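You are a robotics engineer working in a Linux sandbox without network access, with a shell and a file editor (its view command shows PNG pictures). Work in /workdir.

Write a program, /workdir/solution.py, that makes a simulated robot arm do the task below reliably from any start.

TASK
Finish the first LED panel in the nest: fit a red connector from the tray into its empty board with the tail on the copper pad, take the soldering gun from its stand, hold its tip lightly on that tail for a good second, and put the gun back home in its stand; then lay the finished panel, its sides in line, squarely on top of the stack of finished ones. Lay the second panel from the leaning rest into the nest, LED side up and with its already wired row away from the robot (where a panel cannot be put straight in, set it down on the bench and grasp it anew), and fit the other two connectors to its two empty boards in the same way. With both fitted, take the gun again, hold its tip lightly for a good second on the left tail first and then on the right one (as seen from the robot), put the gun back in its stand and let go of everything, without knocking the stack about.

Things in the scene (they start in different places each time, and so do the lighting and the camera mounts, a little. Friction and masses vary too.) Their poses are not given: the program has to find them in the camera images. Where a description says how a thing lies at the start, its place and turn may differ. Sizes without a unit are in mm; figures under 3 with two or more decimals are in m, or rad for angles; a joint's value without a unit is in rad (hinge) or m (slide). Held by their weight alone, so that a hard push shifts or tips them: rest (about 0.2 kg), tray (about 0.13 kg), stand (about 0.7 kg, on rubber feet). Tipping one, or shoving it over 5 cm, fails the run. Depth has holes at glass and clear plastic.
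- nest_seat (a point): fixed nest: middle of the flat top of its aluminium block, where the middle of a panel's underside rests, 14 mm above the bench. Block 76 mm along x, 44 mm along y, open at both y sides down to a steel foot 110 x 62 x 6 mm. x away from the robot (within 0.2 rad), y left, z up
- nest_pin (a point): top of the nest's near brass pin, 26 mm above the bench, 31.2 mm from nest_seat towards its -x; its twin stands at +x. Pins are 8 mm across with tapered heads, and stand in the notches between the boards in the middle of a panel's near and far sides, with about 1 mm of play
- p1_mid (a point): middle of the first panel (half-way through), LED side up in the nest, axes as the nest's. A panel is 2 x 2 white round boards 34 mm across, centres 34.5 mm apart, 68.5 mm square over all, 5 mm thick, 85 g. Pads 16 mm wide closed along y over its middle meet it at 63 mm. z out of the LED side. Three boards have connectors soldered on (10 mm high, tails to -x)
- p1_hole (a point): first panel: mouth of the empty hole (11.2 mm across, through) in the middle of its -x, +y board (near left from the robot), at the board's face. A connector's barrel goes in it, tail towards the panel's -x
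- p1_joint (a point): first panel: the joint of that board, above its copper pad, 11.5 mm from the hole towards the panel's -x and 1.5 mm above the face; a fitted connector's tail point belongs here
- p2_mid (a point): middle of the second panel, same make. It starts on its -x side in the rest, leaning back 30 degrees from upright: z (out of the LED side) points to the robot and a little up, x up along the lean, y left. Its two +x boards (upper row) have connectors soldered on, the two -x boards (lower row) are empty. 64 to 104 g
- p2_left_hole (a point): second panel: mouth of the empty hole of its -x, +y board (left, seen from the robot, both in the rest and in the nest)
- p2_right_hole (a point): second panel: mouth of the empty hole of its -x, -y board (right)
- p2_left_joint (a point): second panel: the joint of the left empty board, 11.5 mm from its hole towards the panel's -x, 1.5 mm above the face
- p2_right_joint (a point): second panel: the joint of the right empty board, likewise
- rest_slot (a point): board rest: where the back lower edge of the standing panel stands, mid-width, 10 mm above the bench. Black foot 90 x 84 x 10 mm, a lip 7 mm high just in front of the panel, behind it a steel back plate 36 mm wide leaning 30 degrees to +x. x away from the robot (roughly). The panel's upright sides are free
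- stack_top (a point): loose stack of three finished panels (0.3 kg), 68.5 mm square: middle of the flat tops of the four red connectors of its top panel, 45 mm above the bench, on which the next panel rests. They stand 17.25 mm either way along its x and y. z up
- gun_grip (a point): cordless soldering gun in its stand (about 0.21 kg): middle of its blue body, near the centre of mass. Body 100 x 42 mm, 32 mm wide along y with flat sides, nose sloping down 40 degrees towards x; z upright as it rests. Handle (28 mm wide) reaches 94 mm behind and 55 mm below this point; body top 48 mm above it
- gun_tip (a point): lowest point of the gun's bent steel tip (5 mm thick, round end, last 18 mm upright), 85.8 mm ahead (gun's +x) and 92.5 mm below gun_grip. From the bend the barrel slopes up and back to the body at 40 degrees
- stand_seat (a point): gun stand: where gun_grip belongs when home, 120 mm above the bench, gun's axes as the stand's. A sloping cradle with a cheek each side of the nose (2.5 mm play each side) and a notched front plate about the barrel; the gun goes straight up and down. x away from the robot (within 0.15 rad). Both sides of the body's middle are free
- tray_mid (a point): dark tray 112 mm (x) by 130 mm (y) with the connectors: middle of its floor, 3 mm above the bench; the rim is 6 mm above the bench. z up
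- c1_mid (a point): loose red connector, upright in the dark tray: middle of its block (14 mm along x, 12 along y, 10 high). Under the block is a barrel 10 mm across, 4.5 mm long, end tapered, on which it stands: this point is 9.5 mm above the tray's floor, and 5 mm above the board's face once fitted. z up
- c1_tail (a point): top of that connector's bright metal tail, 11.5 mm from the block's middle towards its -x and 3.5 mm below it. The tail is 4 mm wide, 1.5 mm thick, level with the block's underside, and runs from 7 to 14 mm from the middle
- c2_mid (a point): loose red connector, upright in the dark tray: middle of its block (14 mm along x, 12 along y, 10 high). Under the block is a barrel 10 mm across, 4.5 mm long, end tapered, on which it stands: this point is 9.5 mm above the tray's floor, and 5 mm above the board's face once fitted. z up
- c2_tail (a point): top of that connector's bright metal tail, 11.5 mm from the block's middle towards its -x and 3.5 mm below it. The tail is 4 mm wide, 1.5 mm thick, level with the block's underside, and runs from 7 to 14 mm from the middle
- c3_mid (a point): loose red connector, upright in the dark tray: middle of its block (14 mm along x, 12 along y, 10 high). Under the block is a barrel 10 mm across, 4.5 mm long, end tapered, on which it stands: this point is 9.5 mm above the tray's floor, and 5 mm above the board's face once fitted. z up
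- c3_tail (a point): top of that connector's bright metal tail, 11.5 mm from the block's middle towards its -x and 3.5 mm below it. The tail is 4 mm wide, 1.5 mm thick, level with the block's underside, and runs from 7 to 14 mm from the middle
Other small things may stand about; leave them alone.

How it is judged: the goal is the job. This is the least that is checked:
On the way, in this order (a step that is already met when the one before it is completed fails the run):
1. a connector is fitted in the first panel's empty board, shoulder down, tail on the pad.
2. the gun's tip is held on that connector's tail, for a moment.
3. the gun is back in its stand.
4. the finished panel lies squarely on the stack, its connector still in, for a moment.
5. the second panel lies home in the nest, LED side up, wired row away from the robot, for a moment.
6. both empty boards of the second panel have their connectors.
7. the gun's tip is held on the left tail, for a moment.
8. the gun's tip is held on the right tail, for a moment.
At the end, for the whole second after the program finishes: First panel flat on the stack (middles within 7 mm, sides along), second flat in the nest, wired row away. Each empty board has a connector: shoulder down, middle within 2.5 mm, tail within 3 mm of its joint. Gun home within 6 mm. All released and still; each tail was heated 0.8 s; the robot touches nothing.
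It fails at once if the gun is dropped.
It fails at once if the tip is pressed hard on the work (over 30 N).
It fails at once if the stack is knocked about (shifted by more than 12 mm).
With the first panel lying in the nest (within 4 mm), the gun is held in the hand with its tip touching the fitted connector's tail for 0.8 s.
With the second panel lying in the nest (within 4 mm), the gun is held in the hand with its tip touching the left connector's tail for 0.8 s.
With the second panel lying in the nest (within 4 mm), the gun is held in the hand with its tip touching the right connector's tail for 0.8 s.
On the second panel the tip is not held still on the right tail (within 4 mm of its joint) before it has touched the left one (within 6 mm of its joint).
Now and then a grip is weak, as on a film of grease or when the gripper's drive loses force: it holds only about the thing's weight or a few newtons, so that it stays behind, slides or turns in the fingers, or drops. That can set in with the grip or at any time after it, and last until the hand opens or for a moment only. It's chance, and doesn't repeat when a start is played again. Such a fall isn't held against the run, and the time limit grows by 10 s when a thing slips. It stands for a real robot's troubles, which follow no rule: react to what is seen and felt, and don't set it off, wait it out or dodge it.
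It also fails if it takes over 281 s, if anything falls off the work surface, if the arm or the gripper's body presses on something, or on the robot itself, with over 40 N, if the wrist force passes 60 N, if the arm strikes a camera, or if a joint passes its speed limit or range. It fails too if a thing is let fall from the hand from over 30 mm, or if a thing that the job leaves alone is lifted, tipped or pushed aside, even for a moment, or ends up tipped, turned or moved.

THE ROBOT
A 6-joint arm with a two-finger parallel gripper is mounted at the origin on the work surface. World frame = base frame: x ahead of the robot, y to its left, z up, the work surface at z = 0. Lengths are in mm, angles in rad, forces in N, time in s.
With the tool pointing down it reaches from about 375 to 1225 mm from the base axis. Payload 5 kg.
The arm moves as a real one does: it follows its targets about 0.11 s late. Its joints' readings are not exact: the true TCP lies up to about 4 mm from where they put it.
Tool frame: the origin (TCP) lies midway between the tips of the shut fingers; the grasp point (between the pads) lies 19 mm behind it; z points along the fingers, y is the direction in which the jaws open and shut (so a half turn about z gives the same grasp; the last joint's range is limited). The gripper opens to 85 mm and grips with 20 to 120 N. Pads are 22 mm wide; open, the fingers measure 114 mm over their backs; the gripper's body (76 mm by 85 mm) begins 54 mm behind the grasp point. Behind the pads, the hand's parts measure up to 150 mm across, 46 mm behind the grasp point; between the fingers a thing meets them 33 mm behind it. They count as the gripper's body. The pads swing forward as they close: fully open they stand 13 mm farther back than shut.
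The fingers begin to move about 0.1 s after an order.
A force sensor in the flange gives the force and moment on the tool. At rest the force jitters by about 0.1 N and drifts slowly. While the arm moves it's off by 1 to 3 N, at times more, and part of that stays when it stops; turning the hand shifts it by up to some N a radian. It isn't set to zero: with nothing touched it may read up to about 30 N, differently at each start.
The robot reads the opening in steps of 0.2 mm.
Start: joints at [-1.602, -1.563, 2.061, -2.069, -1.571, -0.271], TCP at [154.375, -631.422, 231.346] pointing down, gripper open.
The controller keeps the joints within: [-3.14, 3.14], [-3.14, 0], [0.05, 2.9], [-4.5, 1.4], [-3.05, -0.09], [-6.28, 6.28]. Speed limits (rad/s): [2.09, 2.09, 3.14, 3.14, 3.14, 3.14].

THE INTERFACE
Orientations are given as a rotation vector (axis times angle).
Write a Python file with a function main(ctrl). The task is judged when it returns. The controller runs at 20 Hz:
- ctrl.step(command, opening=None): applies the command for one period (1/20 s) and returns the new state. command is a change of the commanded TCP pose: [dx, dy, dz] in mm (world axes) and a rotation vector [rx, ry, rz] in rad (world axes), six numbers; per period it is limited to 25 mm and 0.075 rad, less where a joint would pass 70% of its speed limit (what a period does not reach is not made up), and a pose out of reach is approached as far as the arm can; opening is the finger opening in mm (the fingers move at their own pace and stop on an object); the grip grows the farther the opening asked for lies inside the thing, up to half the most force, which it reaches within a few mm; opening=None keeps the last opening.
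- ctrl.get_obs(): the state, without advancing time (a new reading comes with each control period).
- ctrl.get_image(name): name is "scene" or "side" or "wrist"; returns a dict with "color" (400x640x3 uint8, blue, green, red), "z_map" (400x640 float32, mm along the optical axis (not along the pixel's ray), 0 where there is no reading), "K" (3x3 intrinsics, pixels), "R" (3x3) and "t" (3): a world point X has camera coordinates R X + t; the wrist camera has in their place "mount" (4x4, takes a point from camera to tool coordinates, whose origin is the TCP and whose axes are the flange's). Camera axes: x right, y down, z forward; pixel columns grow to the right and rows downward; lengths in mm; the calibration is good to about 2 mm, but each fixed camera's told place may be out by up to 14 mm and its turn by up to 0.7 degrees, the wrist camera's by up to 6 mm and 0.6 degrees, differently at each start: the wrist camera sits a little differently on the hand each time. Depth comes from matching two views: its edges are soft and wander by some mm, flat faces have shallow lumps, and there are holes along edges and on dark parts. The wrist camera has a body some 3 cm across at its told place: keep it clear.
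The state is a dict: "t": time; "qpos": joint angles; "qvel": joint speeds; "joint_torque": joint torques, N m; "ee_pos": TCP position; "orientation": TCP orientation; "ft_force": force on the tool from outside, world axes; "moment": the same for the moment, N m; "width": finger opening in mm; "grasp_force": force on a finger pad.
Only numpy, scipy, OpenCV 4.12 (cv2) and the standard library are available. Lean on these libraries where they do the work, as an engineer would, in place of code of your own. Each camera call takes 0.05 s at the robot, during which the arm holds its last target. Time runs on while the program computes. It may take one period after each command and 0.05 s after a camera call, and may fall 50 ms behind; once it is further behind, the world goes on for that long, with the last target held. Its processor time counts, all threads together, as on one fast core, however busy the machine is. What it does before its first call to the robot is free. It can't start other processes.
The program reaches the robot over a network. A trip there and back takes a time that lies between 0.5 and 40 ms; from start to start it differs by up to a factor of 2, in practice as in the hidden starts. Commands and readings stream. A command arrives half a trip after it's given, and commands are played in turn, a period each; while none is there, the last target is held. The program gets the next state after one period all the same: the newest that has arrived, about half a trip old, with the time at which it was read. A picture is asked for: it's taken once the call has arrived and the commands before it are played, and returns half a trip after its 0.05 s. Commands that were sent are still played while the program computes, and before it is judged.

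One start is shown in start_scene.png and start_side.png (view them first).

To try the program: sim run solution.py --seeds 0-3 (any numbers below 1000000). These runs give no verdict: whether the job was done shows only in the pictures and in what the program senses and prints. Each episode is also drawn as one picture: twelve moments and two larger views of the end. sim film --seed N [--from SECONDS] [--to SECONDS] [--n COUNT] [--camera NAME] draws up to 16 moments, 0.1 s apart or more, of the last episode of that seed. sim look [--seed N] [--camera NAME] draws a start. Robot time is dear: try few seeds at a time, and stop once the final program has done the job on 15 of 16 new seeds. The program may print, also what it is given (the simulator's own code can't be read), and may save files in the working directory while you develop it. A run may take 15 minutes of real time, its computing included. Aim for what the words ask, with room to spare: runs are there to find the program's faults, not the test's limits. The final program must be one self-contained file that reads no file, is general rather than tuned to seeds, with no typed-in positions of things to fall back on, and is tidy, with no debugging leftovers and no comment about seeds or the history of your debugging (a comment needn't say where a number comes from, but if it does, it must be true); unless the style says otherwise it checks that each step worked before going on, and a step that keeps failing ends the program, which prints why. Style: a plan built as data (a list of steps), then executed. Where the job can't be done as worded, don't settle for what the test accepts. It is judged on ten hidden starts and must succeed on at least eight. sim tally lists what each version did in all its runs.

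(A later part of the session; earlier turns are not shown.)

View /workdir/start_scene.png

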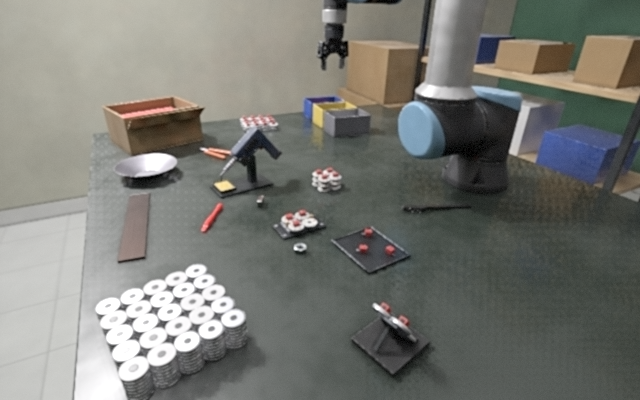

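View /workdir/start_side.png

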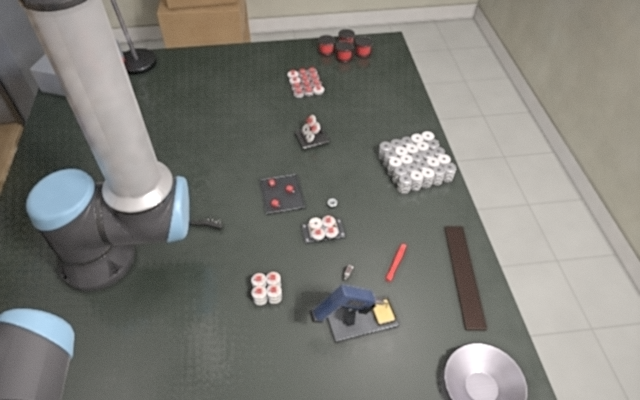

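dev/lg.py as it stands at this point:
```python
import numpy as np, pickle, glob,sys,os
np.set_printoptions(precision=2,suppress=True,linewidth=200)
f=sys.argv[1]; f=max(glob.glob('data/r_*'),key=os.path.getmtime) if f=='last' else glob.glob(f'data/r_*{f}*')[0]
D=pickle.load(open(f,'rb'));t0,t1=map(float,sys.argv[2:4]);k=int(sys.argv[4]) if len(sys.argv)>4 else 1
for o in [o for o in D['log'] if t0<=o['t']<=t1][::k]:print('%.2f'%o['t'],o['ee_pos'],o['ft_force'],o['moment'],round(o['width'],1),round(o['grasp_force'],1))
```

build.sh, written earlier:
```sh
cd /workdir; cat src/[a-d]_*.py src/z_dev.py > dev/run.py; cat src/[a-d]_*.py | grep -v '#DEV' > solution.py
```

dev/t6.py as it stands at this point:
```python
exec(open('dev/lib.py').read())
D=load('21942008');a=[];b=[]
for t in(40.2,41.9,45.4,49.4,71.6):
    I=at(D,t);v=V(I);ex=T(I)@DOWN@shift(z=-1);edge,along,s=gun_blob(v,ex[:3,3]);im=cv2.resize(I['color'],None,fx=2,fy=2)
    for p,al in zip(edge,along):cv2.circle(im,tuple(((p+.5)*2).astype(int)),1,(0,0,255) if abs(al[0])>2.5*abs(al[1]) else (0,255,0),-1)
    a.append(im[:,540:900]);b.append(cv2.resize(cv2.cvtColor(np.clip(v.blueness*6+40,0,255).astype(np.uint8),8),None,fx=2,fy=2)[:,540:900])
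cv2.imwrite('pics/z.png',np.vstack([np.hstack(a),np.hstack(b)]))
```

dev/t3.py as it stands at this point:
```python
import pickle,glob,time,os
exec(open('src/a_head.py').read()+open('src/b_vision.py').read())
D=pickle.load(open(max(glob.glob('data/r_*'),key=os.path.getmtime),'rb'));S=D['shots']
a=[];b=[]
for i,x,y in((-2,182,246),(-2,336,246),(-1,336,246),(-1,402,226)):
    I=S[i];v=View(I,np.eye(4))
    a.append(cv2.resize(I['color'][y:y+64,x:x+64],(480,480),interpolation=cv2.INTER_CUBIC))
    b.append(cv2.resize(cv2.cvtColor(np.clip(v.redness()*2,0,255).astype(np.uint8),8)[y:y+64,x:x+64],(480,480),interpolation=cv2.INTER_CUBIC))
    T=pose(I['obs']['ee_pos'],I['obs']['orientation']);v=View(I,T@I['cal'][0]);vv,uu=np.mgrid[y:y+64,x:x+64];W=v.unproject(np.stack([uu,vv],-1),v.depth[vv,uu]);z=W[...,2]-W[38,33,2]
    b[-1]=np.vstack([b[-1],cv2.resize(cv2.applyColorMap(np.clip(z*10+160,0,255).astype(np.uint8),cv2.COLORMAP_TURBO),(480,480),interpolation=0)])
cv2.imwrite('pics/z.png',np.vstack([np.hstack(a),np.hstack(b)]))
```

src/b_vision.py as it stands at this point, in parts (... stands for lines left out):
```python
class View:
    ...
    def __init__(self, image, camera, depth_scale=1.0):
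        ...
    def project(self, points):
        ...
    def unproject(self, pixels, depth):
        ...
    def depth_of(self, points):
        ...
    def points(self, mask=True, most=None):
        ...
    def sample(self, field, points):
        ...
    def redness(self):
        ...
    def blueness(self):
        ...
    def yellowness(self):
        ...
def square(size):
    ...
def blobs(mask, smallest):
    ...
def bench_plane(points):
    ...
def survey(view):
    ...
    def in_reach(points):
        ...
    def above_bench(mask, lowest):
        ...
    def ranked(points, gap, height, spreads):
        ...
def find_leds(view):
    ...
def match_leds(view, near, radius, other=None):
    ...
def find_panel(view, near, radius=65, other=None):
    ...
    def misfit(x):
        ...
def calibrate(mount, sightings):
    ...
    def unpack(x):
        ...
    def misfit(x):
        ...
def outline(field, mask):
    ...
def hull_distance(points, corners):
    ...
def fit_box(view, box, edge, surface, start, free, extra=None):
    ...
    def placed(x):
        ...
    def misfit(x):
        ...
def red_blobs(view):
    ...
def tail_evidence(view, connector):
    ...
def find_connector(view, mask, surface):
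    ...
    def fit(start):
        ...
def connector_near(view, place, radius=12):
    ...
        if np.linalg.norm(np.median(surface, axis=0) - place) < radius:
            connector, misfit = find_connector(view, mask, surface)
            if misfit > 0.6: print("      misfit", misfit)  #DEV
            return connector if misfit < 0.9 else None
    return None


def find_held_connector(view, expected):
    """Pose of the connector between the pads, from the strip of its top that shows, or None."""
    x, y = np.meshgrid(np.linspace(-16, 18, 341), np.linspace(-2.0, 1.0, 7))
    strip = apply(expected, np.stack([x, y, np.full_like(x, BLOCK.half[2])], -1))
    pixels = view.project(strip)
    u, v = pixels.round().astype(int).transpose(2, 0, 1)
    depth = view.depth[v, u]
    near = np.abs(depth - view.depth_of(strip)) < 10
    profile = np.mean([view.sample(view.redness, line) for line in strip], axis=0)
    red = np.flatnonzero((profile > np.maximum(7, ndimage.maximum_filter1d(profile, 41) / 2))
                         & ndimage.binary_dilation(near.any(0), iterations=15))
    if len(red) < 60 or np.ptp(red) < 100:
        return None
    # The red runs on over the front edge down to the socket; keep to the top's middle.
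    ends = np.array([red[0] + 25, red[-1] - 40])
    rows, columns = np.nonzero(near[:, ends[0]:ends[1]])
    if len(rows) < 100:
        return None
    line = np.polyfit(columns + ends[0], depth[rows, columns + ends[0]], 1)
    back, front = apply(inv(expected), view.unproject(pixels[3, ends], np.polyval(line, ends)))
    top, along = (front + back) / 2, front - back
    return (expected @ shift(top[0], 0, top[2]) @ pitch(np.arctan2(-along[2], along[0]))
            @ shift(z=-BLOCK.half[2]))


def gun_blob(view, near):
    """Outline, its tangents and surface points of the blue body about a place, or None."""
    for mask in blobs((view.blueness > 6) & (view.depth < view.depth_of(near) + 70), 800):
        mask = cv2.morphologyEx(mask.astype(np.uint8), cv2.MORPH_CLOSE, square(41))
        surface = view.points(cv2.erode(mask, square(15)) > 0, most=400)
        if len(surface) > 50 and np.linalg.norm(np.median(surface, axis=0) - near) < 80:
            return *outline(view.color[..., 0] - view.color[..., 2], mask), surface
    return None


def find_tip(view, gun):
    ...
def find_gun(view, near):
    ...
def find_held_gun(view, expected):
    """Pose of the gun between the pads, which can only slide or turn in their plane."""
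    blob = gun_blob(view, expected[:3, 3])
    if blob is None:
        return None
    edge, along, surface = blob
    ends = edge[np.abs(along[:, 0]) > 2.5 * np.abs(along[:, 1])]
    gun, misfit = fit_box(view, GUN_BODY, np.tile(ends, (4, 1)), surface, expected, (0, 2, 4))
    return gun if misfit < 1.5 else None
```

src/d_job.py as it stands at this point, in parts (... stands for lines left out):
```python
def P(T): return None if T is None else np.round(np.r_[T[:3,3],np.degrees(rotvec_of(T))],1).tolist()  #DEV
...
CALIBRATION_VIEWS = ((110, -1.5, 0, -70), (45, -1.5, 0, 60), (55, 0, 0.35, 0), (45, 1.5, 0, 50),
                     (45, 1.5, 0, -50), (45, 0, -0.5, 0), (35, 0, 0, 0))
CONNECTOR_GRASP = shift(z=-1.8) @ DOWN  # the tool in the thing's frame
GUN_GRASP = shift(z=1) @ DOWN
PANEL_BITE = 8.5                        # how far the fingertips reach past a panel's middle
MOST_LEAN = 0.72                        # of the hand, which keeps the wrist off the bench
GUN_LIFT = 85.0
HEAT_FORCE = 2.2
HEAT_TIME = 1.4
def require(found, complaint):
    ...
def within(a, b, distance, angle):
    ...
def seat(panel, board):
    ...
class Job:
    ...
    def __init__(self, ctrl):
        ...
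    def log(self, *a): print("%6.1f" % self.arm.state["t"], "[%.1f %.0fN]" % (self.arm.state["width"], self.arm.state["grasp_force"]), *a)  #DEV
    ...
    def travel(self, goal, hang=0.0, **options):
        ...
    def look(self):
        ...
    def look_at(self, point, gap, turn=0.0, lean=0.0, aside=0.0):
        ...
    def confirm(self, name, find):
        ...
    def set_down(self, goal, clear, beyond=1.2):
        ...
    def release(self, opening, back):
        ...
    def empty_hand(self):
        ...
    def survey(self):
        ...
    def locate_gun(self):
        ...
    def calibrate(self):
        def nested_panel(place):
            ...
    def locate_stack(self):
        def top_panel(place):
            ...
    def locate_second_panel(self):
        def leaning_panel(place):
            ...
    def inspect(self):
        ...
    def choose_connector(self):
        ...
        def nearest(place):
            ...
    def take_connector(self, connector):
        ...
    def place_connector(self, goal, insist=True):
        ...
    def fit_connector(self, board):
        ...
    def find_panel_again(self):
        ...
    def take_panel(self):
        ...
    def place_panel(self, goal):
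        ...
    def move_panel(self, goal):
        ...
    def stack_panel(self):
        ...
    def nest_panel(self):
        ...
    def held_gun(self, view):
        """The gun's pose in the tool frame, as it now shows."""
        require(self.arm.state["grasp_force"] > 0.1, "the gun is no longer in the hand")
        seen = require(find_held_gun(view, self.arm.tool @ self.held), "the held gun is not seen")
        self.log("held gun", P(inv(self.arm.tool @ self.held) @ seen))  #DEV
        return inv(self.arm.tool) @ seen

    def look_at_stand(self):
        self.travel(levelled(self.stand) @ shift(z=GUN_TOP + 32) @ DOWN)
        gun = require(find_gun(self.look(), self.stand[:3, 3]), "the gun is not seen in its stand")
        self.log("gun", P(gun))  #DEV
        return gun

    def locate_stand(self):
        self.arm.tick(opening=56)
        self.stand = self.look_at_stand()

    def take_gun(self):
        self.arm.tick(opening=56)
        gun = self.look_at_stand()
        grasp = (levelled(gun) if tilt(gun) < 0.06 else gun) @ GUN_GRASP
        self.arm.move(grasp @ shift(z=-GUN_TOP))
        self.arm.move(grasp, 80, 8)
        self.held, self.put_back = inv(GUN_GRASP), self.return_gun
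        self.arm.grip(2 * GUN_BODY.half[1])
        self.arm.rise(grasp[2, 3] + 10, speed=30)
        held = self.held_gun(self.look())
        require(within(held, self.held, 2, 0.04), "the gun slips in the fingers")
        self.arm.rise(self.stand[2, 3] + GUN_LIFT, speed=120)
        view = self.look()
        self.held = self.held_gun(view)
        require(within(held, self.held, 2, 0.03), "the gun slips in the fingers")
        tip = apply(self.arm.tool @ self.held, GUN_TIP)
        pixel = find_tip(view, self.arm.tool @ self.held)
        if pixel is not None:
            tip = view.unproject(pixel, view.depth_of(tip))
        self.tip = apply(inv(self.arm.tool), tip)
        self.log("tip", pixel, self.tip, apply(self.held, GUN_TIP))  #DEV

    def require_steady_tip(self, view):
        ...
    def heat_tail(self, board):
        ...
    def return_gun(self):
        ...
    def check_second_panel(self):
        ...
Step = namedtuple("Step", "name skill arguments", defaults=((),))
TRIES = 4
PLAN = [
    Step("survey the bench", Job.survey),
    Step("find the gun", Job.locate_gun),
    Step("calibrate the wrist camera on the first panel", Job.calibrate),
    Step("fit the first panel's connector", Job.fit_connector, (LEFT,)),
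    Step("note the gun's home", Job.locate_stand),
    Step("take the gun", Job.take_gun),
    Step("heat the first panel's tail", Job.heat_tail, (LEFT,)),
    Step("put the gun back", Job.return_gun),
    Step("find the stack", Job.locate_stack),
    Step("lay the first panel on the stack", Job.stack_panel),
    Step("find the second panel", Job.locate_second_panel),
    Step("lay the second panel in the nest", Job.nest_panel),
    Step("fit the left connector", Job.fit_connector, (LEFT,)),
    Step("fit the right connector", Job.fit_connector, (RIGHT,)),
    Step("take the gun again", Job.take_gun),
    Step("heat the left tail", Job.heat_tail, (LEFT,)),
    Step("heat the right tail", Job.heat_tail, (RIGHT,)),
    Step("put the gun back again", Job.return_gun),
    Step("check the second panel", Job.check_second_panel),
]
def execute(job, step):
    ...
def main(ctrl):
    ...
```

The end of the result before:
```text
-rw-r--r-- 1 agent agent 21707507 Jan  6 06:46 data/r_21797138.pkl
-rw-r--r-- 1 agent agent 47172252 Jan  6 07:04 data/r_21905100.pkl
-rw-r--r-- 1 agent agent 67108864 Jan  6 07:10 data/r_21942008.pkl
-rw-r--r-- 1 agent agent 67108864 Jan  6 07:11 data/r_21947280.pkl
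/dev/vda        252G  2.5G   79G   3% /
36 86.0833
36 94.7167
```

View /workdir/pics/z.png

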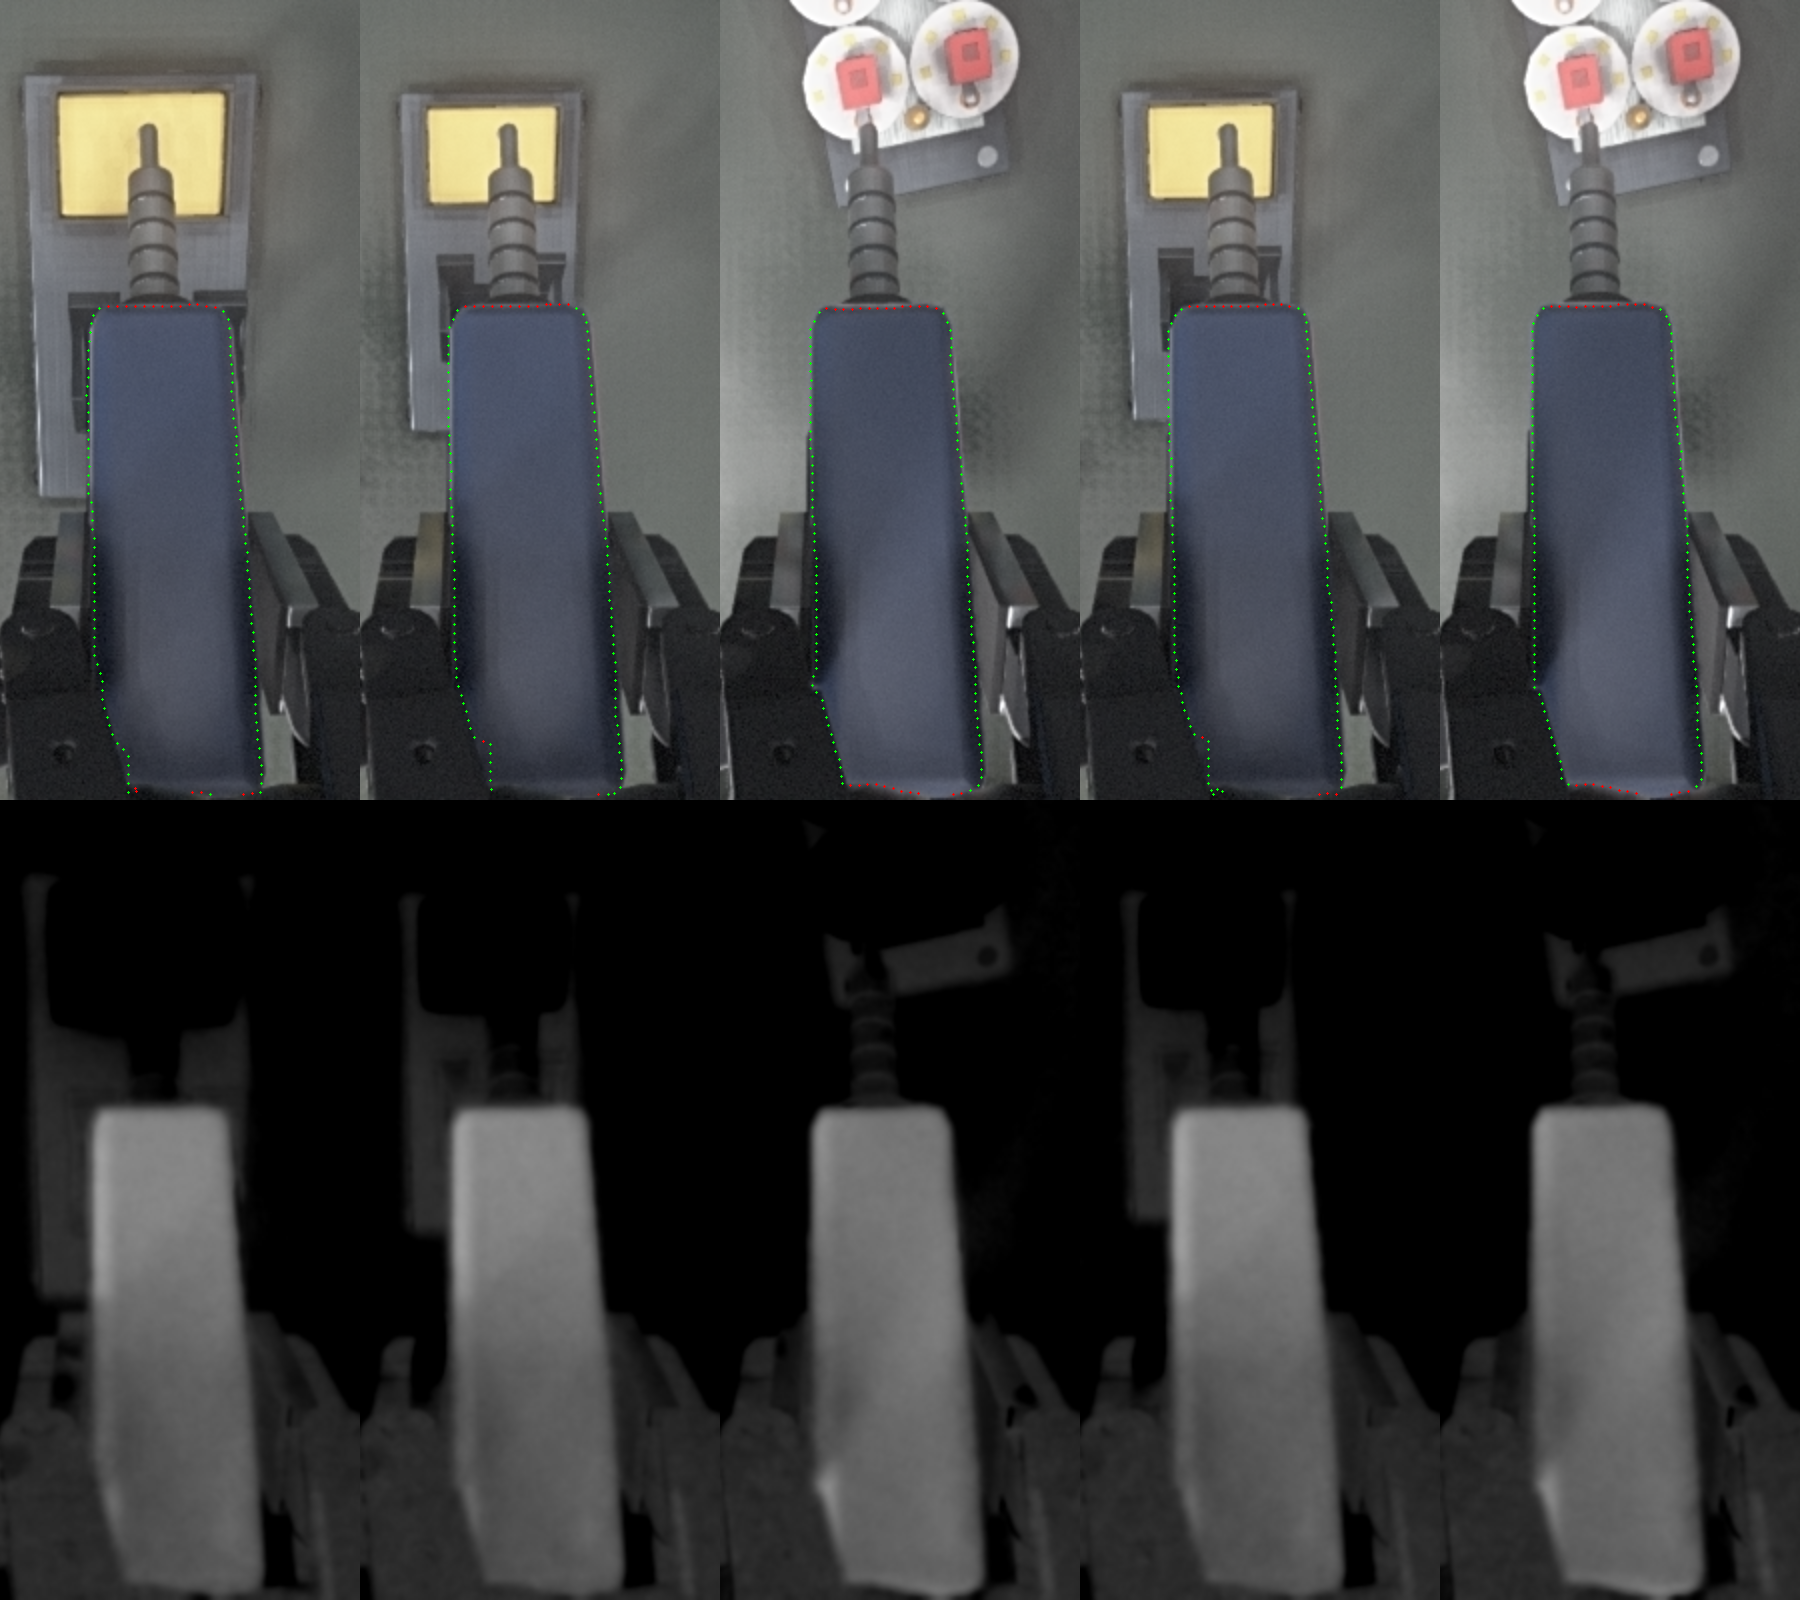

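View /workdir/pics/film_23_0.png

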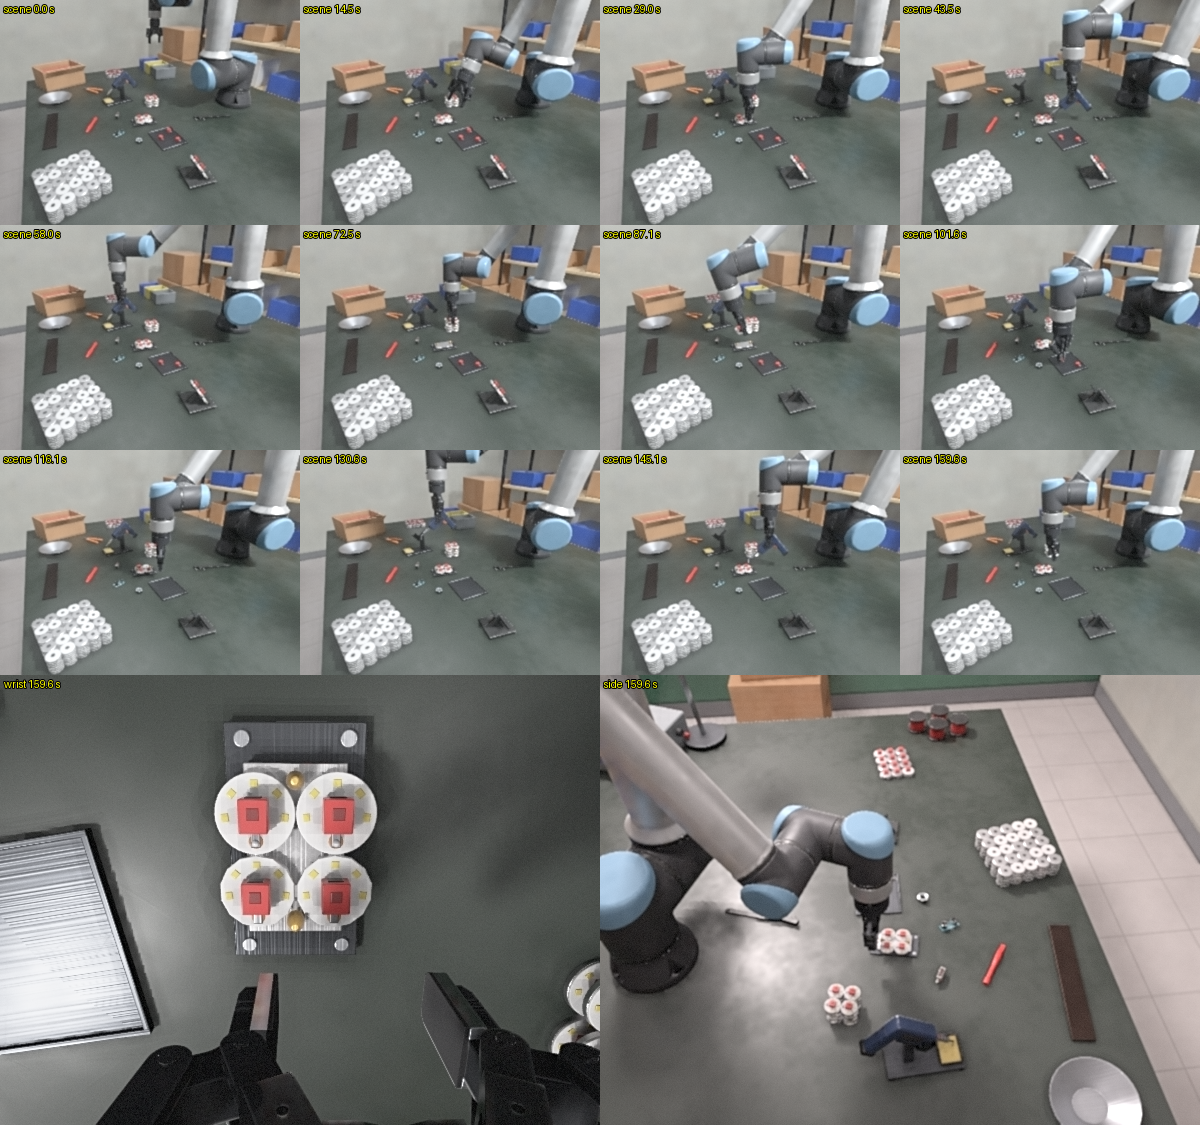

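```bash
cd /workdir; cat > dev/t7.py <<'E'
exec(open('dev/lib.py').read())
a=[];b=[]
for f,t in(('21947280',25.7),('21942008',28.7),('21905100',20.5),('21905100',18.3)):
    D=load(f);I=at(D,t);v=V(I);ex=T(I)@DOWN@shift(z=(1.8 if f!='21905100' else 2.5));x,y=330,244
    im=cv2.resize(I['color'][y:y+64,x:x+64],(480,480),interpolation=cv2.INTER_CUBIC)
    vv,uu=np.mgrid[y:y+64,x:x+64];W=apply(inv(ex),v.unproject(np.stack([uu,vv],-1),v.depth[vv,uu]))
    d=cv2.resize(cv2.applyColorMap(np.clip((W[...,2]-5)*30+128,0,255).astype(np.uint8),cv2.COLORMAP_TURBO),(480,480),interpolation=0)
    for p in v.project(apply(ex,CORNERS*BLOCK.half)):
        for q in(im,d):cv2.circle(q,tuple(((p+.5-(x,y))*7.5).astype(int)),3,(0,255,0),-1)
    a.append(im);b.append(d)
cv2.imwrite('pics/z.png',np.vstack([np.hstack(a),np.hstack(b)]))
E
python3 dev/t7.py; python3 dev/lg.py 21947280 22.2 23.8 2;  python3 dev/lg.py 21947280 105.5 106.3
```

View /workdir/pics/z.png

```text
22.23 [494.13 100.39  11.29] [  4.83  12.83 -21.  ] [0.38 0.01 0.11] 24.0 0.0
22.32 [494.19 100.39  10.94] [  4.75  12.87 -20.66] [0.39 0.01 0.11] 24.0 0.0
22.43 [494.23 100.38  10.92] [  4.95  12.96 -20.38] [0.39 0.03 0.11] 24.0 0.0
22.52 [494.24 100.38  10.92] [  4.77  12.9  -20.65] [0.4  0.02 0.1 ] 20.4 0.0
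22.62 [494.24 100.38  10.92] [  4.92  12.77 -20.57] [0.39 0.03 0.11] 16.4 0.0
22.73 [494.24 100.38  10.93] [  4.75  12.77 -20.78] [0.39 0.01 0.1 ] 12.7 0.0
22.82 [494.32 100.37  10.98] [  4.52  13.46 -18.97] [0.43 0.12 0.12] 11.1 24.0
22.93 [494.32 100.37  10.99] [  4.74  13.25 -18.8 ] [0.42 0.09 0.11] 11.1 24.0
23.02 [494.22 100.39  11.53] [  4.57  12.61 -20.35] [0.38 0.02 0.11] 11.1 23.9
23.12 [494.27 100.38  11.88] [  4.64  12.24 -20.26] [0.37 0.02 0.11] 9.5 59.3
23.23 [494.24 100.38  11.92] [  4.61  12.62 -20.63] [0.37 0.01 0.1 ] 9.5 59.3
23.32 [494.24 100.39  11.92] [  4.58  12.4  -20.67] [0.38 0.03 0.11] 9.5 59.3
23.43 [494.2  100.39  12.04] [  4.95  12.46 -20.87] [0.38 0.01 0.1 ] 9.5 59.3
23.52 [494.07 100.39  14.4 ] [  5.01  12.94 -22.15] [0.37 0.02 0.1 ] 9.5 59.3
23.62 [494.11 100.39  20.85] [  5.06  12.6  -21.51] [0.37 0.04 0.11] 9.5 59.3
23.73 [494.3  100.38  28.17] [  4.69  12.38 -20.47] [0.36 0.03 0.1 ] 9.5 59.3
105.54 [535.36  -7.88  25.47] [  1.23  10.09 -21.29] [0.21 0.31 0.07] 9.5 59.2
105.59 [535.36  -7.88  25.18] [  1.38  10.28 -20.99] [0.23 0.31 0.07] 9.5 59.2
105.64 [535.36  -7.88  24.91] [  1.52  10.16 -20.92] [0.22 0.3  0.08] 9.5 59.2
105.69 [535.36  -7.88  24.67] [  1.3   10.19 -21.08] [0.22 0.3  0.08] 9.5 59.2
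105.74 [535.36  -7.88  24.45] [  1.28  10.54 -20.83] [0.23 0.3  0.07] 9.5 59.3
105.79 [535.39  -7.89  24.27] [  1.11  10.65 -19.88] [0.24 0.31 0.08] 9.5 59.4
105.84 [535.43  -7.9   24.12] [  1.22  10.88 -18.45] [0.28 0.38 0.08] 9.5 59.5
105.89 [535.47  -7.91  24.  ] [  0.94  10.81 -17.61] [0.29 0.4  0.08] 9.5 59.7
105.94 [535.48  -7.92  24.08] [  1.31  10.68 -18.41] [0.27 0.4  0.07] 9.5 59.5
105.99 [535.45  -7.91  24.24] [  1.12  10.79 -19.45] [0.25 0.38 0.08] 9.5 59.4
106.04 [535.43  -7.91  24.29] [  1.24  10.72 -19.96] [0.23 0.33 0.07] 9.5 59.3
106.09 [535.41  -7.9   24.38] [  1.17  10.74 -20.65] [0.22 0.33 0.07] 9.5 59.3
106.14 [535.4   -7.89  24.42] [  1.34  10.69 -20.94] [0.22 0.31 0.08] 9.5 59.2
106.19 [535.39  -7.89  24.44] [  1.31  10.76 -20.78] [0.23 0.31 0.07] 9.5 59.2
106.24 [535.38  -7.89  24.44] [  1.22  10.61 -21.22] [0.23 0.31 0.07] 9.8 52.2
106.29 [535.37  -7.88  24.43] [  1.27  10.76 -21.12] [0.24 0.31 0.07] 11.3 15.5
```

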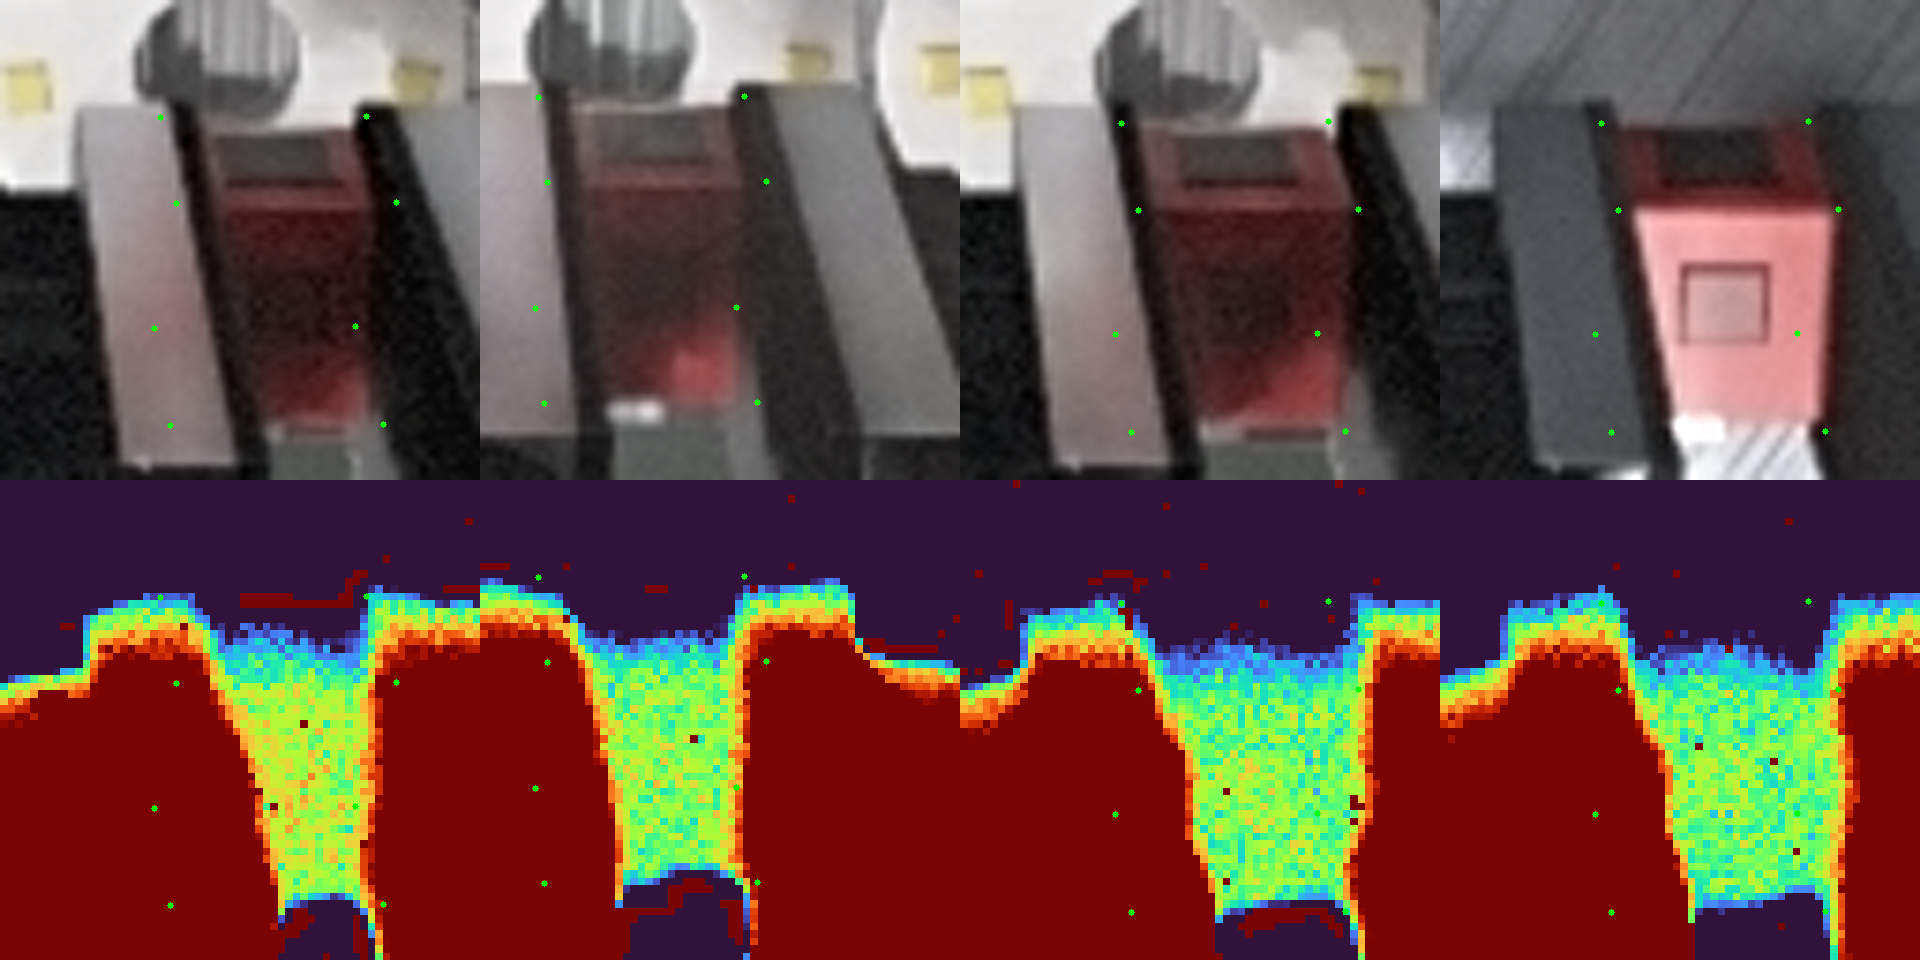

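```bash
cd /workdir; python3 - <<'E'
s=open('src/b_vision.py').read()
a=s.index("def find_held_connector");b=s.index("def gun_blob")
s=s[:a]+'''def find_held_connector(view, connector):
    """Refine the pose of a connector between the pads from the strip of its top that shows.

    It can only slide or turn in the pads' plane.  Returns None if it is not seen.
    """
    x, y = np.meshgrid(np.linspace(-16, 16, 321), np.linspace(-2.8, -0.4, 7))
    for _ in range(3):
        strip = apply(connector, np.stack([x, y, np.full_like(x, BLOCK.half[2])], -1))
        pixels = view.project(strip)
        depth = ndimage.map_coordinates(view.depth, [pixels[..., 1], pixels[..., 0]], order=0)
        near = np.abs(depth - view.depth_of(strip)) < 8
        profile = np.mean([view.sample(view.redness, line) for line in strip], axis=0)
        red = np.flatnonzero((profile > np.maximum(7, ndimage.maximum_filter1d(profile, 41) / 2))
                             & ndimage.binary_dilation(near.any(0), iterations=20))
        if len(red) < 50 or red[0] > 200:
            return None
        ends = red[0] + np.array([25, 115])     # from 2.5 to 11.5 mm past the rear edge
        rows, columns = np.nonzero(near[:, ends[0]:ends[1]])
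        if len(rows) < 200:
            return None
        line = np.polyfit(columns + ends[0], depth[rows, columns + ends[0]], 1)
        back, front = apply(inv(connector), view.unproject(pixels[3, ends], np.polyval(line, ends)))
        top, along = (front + back) / 2, front - back
        connector = (connector @ shift(top[0], 0, top[2]) @ pitch(np.arctan2(-along[2], along[0]))
                     @ shift(z=-BLOCK.half[2]))
    return connector


'''+s[b:]
s=s.replace('''    ends = edge[np.abs(along[:, 0]) > 2.5 * np.abs(along[:, 1])]
    gun, misfit = fit_box(view, GUN_BODY, np.tile(ends, (4, 1))''','''    # Of the outline only the nose's end counts: the hand hides parts of the rest.
    nose = edge[(np.abs(along[:, 0]) > 2.5 * np.abs(along[:, 1])) & (edge[:, 1] < edge[:, 1].min() + 8)]
    gun, misfit = fit_box(view, GUN_BODY, np.tile(nose, (4, 1))''')
open('src/b_vision.py','w').write(s)
s=open('src/d_job.py').read()
s=s.replace('''    def locate_stand(self):
        self.arm.tick(opening=56)
        self.stand = self.look_at_stand()
''','''    def locate_stand(self):
        self.stand = self.look_at_stand()
''').replace('''        self.arm.tick(opening=56)
        gun = self.look_at_stand()''','''        gun = self.look_at_stand()''').replace('''    def look_at_stand(self):
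''','''    def look_at_stand(self):
        self.arm.tick(opening=56)
''')
open('src/d_job.py','w').write(s)
E
cat > dev/t8.py <<'E'
exec(open('dev/lib.py').read())
for f,t in(('21947280',25.7),('21942008',28.7),('21905100',20.5),('21905100',18.3)):
    D=load(f);I=at(D,t);v=V(I);ex=T(I)@DOWN@shift(z=(1.8 if f!='21905100' else 2.5))
    print([P(inv(ex)@find_held_connector(v,ex@d)) for d in(shift(),shift(3,0,2),pitch(.4),pitch(-.4))])
D=load('21942008')
for t in(40.2,41.9,45.4,49.4,71.6):
    I=at(D,t);v=V(I);ex=T(I)@DOWN@shift(z=-1);print([P(inv(ex)@find_held_gun(v,ex@d)) for d in(shift(),shift(3,0,12),pitch(.3),pitch(-.3))])
E
python3 dev/t8.py; sh build.sh; time sim run dev/run.py --seeds 1-4 > logs/b.txt; cat > dev/sum.sh <<'E'
grep -E "^seed|peaks|try [0-9]|Stopped|done|saved|GRIP|Trace|Error|misfit|set_down|touch| held \[|held None|placed|moved|drift|tray" $1 | cut -c1-210
E
sh dev/sum.sh logs/b.txt
```

```text
[array([-0.04, -0.  ,  0.34,  0.  ,  0.59, -0.  ]), array([ 0.02, -0.  ,  0.34,  0.  ,  0.55, -0.  ]), array([-0.01,  0.  ,  0.33, -0.  ,  0.66, -0.  ]), array([-0.01, -0.  ,  0.34, -0.  ,  0.62, -0.  ])]
[array([-0.1 ,  0.  , -0.26, -0.  , -0.68,  0.  ]), array([-0.02,  0.  , -0.26, -0.  , -0.59, -0.  ]), array([-0.12,  0.  , -0.27, -0.  , -0.65,  0.  ]), array([-0.07, -0.  , -0.26,  0.  , -0.63, -0.  ])]
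[array([ 0.06,  0.  , -0.26, -0.  ,  1.01,  0.  ]), array([ 0.13,  0.  , -0.25,  0.  ,  0.81,  0.  ]), array([ 0.06,  0.  , -0.25, -0.  ,  1.32, -0.  ]), array([ 0.04,  0.  , -0.26,  0.  ,  0.92,  0.  ])]
[array([ 0.45, -0.  , -0.49, -0.  ,  0.58,  0.  ]), array([ 0.43,  0.  , -0.5 , -0.  ,  0.42, -0.  ]), array([ 0.43, -0.  , -0.49, -0.  ,  0.71,  0.  ]), array([ 0.43,  0.  , -0.5 ,  0.  ,  0.42, -0.  ])]
[array([ 0.2 ,  0.  , -0.47,  0.  , -0.28,  0.  ]), array([ 0.2 ,  0.  , -0.47, -0.  , -0.28,  0.  ]), array([ 0.2 ,  0.  , -0.47,  0.  , -0.28,  0.  ]), array([ 0.2 ,  0.  , -0.47,  0.  , -0.28,  0.  ])]
[array([ 0.24,  0.  , -0.57,  0.  , -0.37,  0.  ]), array([ 0.23,  0.  , -0.6 ,  0.  , -0.4 ,  0.  ]), array([ 0.24,  0.  , -0.57,  0.  , -0.37, -0.  ]), array([ 0.24,  0.  , -0.57, -0.  , -0.37,  0.  ])]
[array([-0.14,  0.  , -0.16,  0.  , -0.35,  0.  ]), array([-0.14,  0.  , -0.16,  0.  , -0.35,  0.  ]), array([-0.14, -0.  , -0.16,  0.  , -0.35,  0.  ]), array([-0.14,  0.  , -0.16,  0.  , -0.35,  0.  ])]
[array([ 0.21,  0.  , -0.54, -0.  , -0.42, -0.  ]), array([ 0.21,  0.  , -0.54, -0.  , -0.42, -0.  ]), array([ 0.21,  0.  , -0.54, -0.  , -0.42, -0.  ]), array([ 0.21,  0.  , -0.54,  0.  , -0.42, -0.  ])]
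[array([ 0.24,  0.  , -0.39,  0.  , -0.24, -0.  ]), array([ 0.24,  0.  , -0.39, -0.  , -0.24,  0.  ]), array([ 0.24,  0.  , -0.39, -0.  , -0.24,  0.  ]), array([ 0.24,  0.  , -0.39,  0.  , -0.24, -0.  ])]
seed 1: ran (168.14 s, 0.62 s of it while the program computed)
  peaks (forces smoothed over 0.04 s; joint_speed as a share of its limit): {'wrist_N': 9.76, 'joint_speed': 0.53}
      19.4 [85.5 0N] tray [([519.9, 211.8, 13.7, 0.0, 0.0, 142.8], 0.24, 7.0), ([462.9, 182.4, 13.7, -0.0, -0.0, -164.9], 0.4, 10.7), ([466.1, 250.3, 13.3, -0.0, -0.0, -94.2], 0.49, 6.0)]
      28.8 [9.3 59N] held [-0.0, 0.0, -0.2, 0.0, 0.2, 0.0]
      31.2 [9.3 59N] set_down True 0.59
      45.5 [31.1 61N] moved [-0.33  0.   -0.5 ]
      45.5 [31.1 61N] drift [0.1, -0.5, 0.6, 0.0, 0.0, 1.0]
      48.6 [31.1 61N] touch True 0.59
      51.2 [31.1 61N] moved [-0.45  0.   -0.47]
      60.6 [31.1 61N] set_down True 0.11
      74.1 [60.4 57N] held [0.1, -0.1, -1.7, -0.2, -0.0, 0.2]
      77.0 [60.4 57N] set_down True -0.37
      79.3 [75.9 0N] placed [-0.4, -0.3, -0.2, 0.0, 0.0, -0.2]
      91.3 [61.3 63N] held [-0.6, 0.0, -1.6, -0.3, 0.5, -0.0]
      95.5 [61.3 62N] set_down True 0.03
      98.1 [75.9 0N] placed [0.3, -0.2, -0.1, 0.0, 0.0, -0.2]
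     100.2 [75.9 0N] tray [([519.9, 211.8, 13.6, 0.0, 0.0, 142.8], 0.25, 6.9), ([466.0, 250.3, 13.6, -0.0, -0.0, -93.6], 0.5, 5.4)]
     108.8 [9.3 59N] held [0.1, 0.0, -0.3, 0.0, -1.9, 0.0]
     111.2 [9.3 59N] set_down True 0.77
     115.3 [19.1 0N] tray [([465.9, 250.3, 13.6, -0.0, -0.0, -92.9], 0.52, 6.0)]
     123.0 [9.3 59N] held [-0.0, 0.0, -0.2, 0.0, -1.4, -0.0]
     125.4 [9.3 59N] set_down True 0.55
     139.1 [31.1 61N] moved [-0.29  0.   -0.45]
     139.1 [31.1 61N] drift [0.1, -0.5, 0.3, 0.0, 0.0, 0.9]
     142.4 [31.1 61N] touch True 0.44
     145.0 [31.1 61N] moved [-0.36 -0.   -0.44]
     146.1 [31.1 61N] moved [-0.25 -0.   -0.15]
     146.1 [31.1 61N] drift [0.1, -0.4, 0.3, 0.0, 0.0, 1.6]
     149.6 [31.1 61N] touch True 0.19
     152.1 [31.1 61N] moved [-0.47 -0.   -0.33]
     161.4 [31.1 61N] set_down True 0.01
    Job done after 166.6 s.
    saved /workdir/data/r_21991063
    GRIPLOSS []
seed 2: ran (159.63 s, 0.69 s of it while the program computed)
  peaks (forces smoothed over 0.04 s; joint_speed as a share of its limit): {'wrist_N': 10.28, 'joint_speed': 0.53}
      19.9 [85.5 0N] tray [([521.3, 143.2, 13.7, 0.0, 0.0, -24.9], 0.32, 6.0), ([473.7, 101.8, 13.8, 0.0, 0.0, -13.4], 0.32, 4.3), ([460.3, 168.2, 13.3, -0.0, -0.0, -169.6], 0.4, 1.3)]
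      25.9 [9.5 59N] held [0.9, -0.0, -0.1, -0.0, 1.0, 0.0]
      28.3 [9.5 59N] set_down True 0.58
      42.6 [31.1 60N] moved [-0.86 -0.   -0.94]
      42.6 [31.1 60N] drift [0.1, -0.2, 0.5, 0.0, 0.0, 2.1]
      45.9 [31.1 61N] touch True 0.34
      48.4 [31.1 61N] moved [-1.34  0.   -0.59]
      57.0 [31.1 61N] set_down True 1.58
      70.0 [60.4 57N] held [0.1, -0.0, -1.8, 0.0, -0.0, 0.2]
      73.2 [60.4 57N] set_down True -0.78
      75.5 [75.9 0N] placed [-0.2, -0.4, -0.6, 0.0, 0.0, -0.1]
      87.4 [61.0 64N] held [-0.8, -0.1, -1.7, 0.1, 0.5, 0.1]
      91.5 [61.0 64N] set_down True 0.05
      94.1 [75.9 0N] placed [0.5, -0.1, 0.0, 0.0, 0.0, -0.2]
      96.2 [75.9 0N] tray [([521.4, 143.3, 13.7, 0.0, 0.0, -24.3], 0.34, 6.1), ([460.5, 168.2, 13.3, 0.0, 0.0, 10.1], 0.32, 0.0)]
     102.5 [9.3 59N] held [0.9, 0.0, -0.1, 0.0, 0.7, 0.0]
     105.0 [9.5 59N] set_down True 0.57
     109.1 [19.1 0N] tray [([460.5, 168.2, 13.5, 0.0, 0.0, 10.5], 0.31, 5.0)]
     115.4 [9.5 59N] held [0.9, -0.0, -0.1, -0.0, 1.5, 0.0]
     117.9 [9.5 59N] set_down True 0.48
     131.5 [31.1 60N] moved [-0.69  0.   -1.03]
     131.5 [31.1 60N] drift [0.2, -0.2, 0.7, 0.0, 0.0, 2.5]
     134.9 [31.1 61N] touch True 0.34
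     137.5 [31.1 61N] moved [-0.99  0.   -0.99]
     138.6 [31.1 61N] moved [-0.73  0.   -0.11]
     138.6 [31.1 61N] drift [0.1, -0.2, 0.5, 0.0, 0.0, 0.5]
     141.9 [31.1 61N] touch True 0.42
     144.5 [31.1 61N] moved [-0.51  0.   -0.32]
     153.0 [31.1 61N] set_down True 1.44
    Job done after 158.1 s.
    saved /workdir/data/r_21989972
    GRIPLOSS []
seed 3: ran (166.32 s, 0.95 s of it while the program computed)
  peaks (forces smoothed over 0.04 s; joint_speed as a share of its limit): {'wrist_N': 10.42, 'joint_speed': 0.54}
      19.9 [85.5 0N] tray [([451.8, 189.6, 13.5, -0.0, -0.0, -107.6], 0.4, 4.9), ([395.6, 161.7, 13.8, 0.0, 0.0, 109.8], 0.35, 5.0), ([397.5, 230.0, 13.5, 0.0, 0.0, 42.2], 0.4, 5.2)]
      27.8 [9.3 59N] held [0.6, 0.0, -0.2, -0.0, 2.9, 0.0]
      30.2 [9.3 59N] set_down True 0.67
      44.6 [31.1 61N] moved [-0.64  0.   -0.72]
      44.6 [31.1 61N] drift [0.1, -0.4, 0.7, 0.0, 0.0, 2.7]
      47.9 [31.1 61N] touch True 0.3
      50.4 [31.1 61N] moved [-0.54  0.   -0.52]
      59.2 [31.1 61N] set_down True 0.45
      73.0 [62.4 32N] held [-0.0, 0.1, -0.6, -0.1, -0.4, 0.2]
      75.9 [62.4 32N] set_down True -0.47
      78.3 [75.9 0N] placed [-0.3, -0.4, -0.4, 0.0, 0.0, -0.1]
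      89.6 [61.3 63N] held [-1.3, 0.0, -1.8, 0.1, 0.5, -0.2]
      93.8 [61.3 63N] set_down True 0.06
      96.9 [75.9 0N] placed [0.5, -0.3, 0.0, 0.0, 0.0, 0.0]
      99.1 [75.9 0N] tray [([395.6, 161.8, 13.8, 0.0, 0.0, 109.8], 0.34, 4.5), ([397.5, 230.1, 13.3, 0.0, 0.0, 43.5], 0.41, 3.5)]
     107.2 [9.3 59N] held [0.6, 0.0, -0.1, -0.0, 2.5, 0.0]
     109.7 [9.3 59N] set_down True 0.57
     114.4 [19.1 0N] tray [([397.6, 230.1, 13.4, 0.0, 0.0, 43.1], 0.39, 4.9)]
     121.5 [11.8 4N] held [0.6, -0.0, -0.2, 0.0, -1.3, -0.0]
     124.7 [11.8 4N] set_down False -1.29
     138.0 [31.1 61N] moved [-0.65  0.   -0.54]
     138.0 [31.1 61N] drift [0.2, -0.3, 1.0, 0.0, 0.0, 2.3]
     141.3 [31.1 61N] touch True 0.39
     143.9 [31.1 61N] moved [-0.23 -0.   -0.4 ]
     145.1 [31.1 61N] moved [ 0.04  0.   -0.37]
     145.1 [31.1 61N] drift [-0.0, -0.4, 0.4, 0.0, 0.0, 1.8]
     148.4 [31.1 61N] touch True 0.22
     150.9 [31.1 61N] moved [-0.33 -0.    0.07]
     159.7 [31.1 61N] set_down True 0.29
    Job done after 164.7 s.
    saved /workdir/data/r_21989869
    GRIPLOSS [(118.5, 4.7)]
seed 4: ran (180.96 s, 0.79 s of it while the program computed)
  peaks (forces smoothed over 0.04 s; joint_speed as a share of its limit): {'wrist_N': 14.71, 'joint_speed': 0.53}
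      19.7 [85.5 0N] tray [([480.4, 191.1, 13.6, -0.0, -0.0, -98.5], 0.46, 5.9), ([433.4, 149.7, 13.7, 0.0, 0.0, 156.6], 0.42, 4.9), ([424.1, 220.4, 13.5, 0.0, 0.0, -9.1], 0.33, 4.9)]
      29.1 [9.3 59N] held [0.3, 0.0, -0.5, 0.0, 0.9, -0.0]
      31.2 [9.3 59N] set_down True 1.09
      45.3 [31.1 61N] moved [-0.52 -0.   -0.35]
      45.3 [31.1 61N] drift [0.2, -0.2, 0.7, 0.0, 0.0, 0.9]
      48.3 [31.1 61N] touch True 0.98
      50.7 [31.1 61N] moved [-0.78 -0.   -0.16]
      58.8 [31.1 62N] set_down True 3.83
      59.9 [31.1 62N] set_down True 3.91
      61.2 [31.1 62N] set_down True 2.1
    62.0 s: put the gun back, try 1: the hand met something on its way
      65.2 [31.1 62N] set_down True 2.07
      66.2 [31.1 62N] set_down True 2.13
      67.3 [31.1 61N] set_down True 2.31
      68.5 [31.1 61N] set_down True 2.0
      69.4 [31.1 62N] set_down True 1.95
      83.7 [64.2 12N] held [0.0, 0.0, -0.3, -0.1, -0.4, 0.2]
      86.7 [64.2 12N] set_down True -0.46
      89.2 [75.9 0N] placed [-0.1, 0.1, -0.2, 0.0, 0.0, -0.1]
     102.1 [61.3 62N] held [-0.4, -0.0, -1.4, 0.2, 0.2, 0.0]
     106.3 [61.3 63N] set_down True 0.06
     108.9 [75.9 0N] placed [0.3, -0.3, -0.0, 0.0, 0.0, -0.1]
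     111.1 [75.9 0N] tray [([480.4, 191.2, 13.7, -0.0, -0.0, -98.3], 0.48, 6.0), ([424.1, 220.5, 13.6, 0.0, 0.0, -9.0], 0.36, 3.9)]
     118.7 [9.3 59N] held [0.1, 0.0, -0.2, 0.0, 2.4, -0.0]
     121.1 [9.3 59N] set_down True 0.79
     125.2 [19.1 0N] tray [([424.0, 220.5, 13.5, 0.0, 0.0, -8.8], 0.37, 4.5)]
     131.9 [9.3 59N] held [1.0, -0.0, 0.1, 0.0, -0.9, -0.0]
     134.4 [9.3 59N] set_down True 0.49
     147.8 [31.1 61N] moved [-0.46 -0.   -0.68]
     147.8 [31.1 61N] drift [0.3, -0.1, 1.0, -0.0, -0.0, -178.5]
     151.0 [31.1 61N] touch True 0.55
     153.4 [31.1 61N] moved [-0.71  0.   -0.29]
     154.6 [31.1 61N] moved [ 0.17  0.   -0.79]
     154.6 [31.1 61N] drift [0.2, -0.2, 0.7, -0.0, -0.0, -179.9]
     157.8 [31.1 61N] touch True 0.55
     160.4 [31.1 61N] moved [-0.19 -0.   -0.35]
     168.6 [31.1 61N] set_down True 2.33
     170.1 [31.1 62N] set_down True 2.28
     171.4 [31.1 61N] set_down True 2.9
     172.8 [31.1 61N] set_down True 2.36
     174.2 [31.1 61N] set_down True 2.14
    Job done after 179.3 s.
    saved /workdir/data/r_21994487
    GRIPLOSS [(79.3, 13.9)]
seed 1 drawn, picture: /workdir/pics/film_27_1.png
seed 2 drawn, picture: /workdir/pics/film_27_2.png
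seed 3 drawn, picture: /workdir/pics/film_27_3.png
seed 4 drawn, picture: /workdir/pics/film_27_4.png

real	6m3.511s
user	0m0.041s
sys	0m0.004s
```

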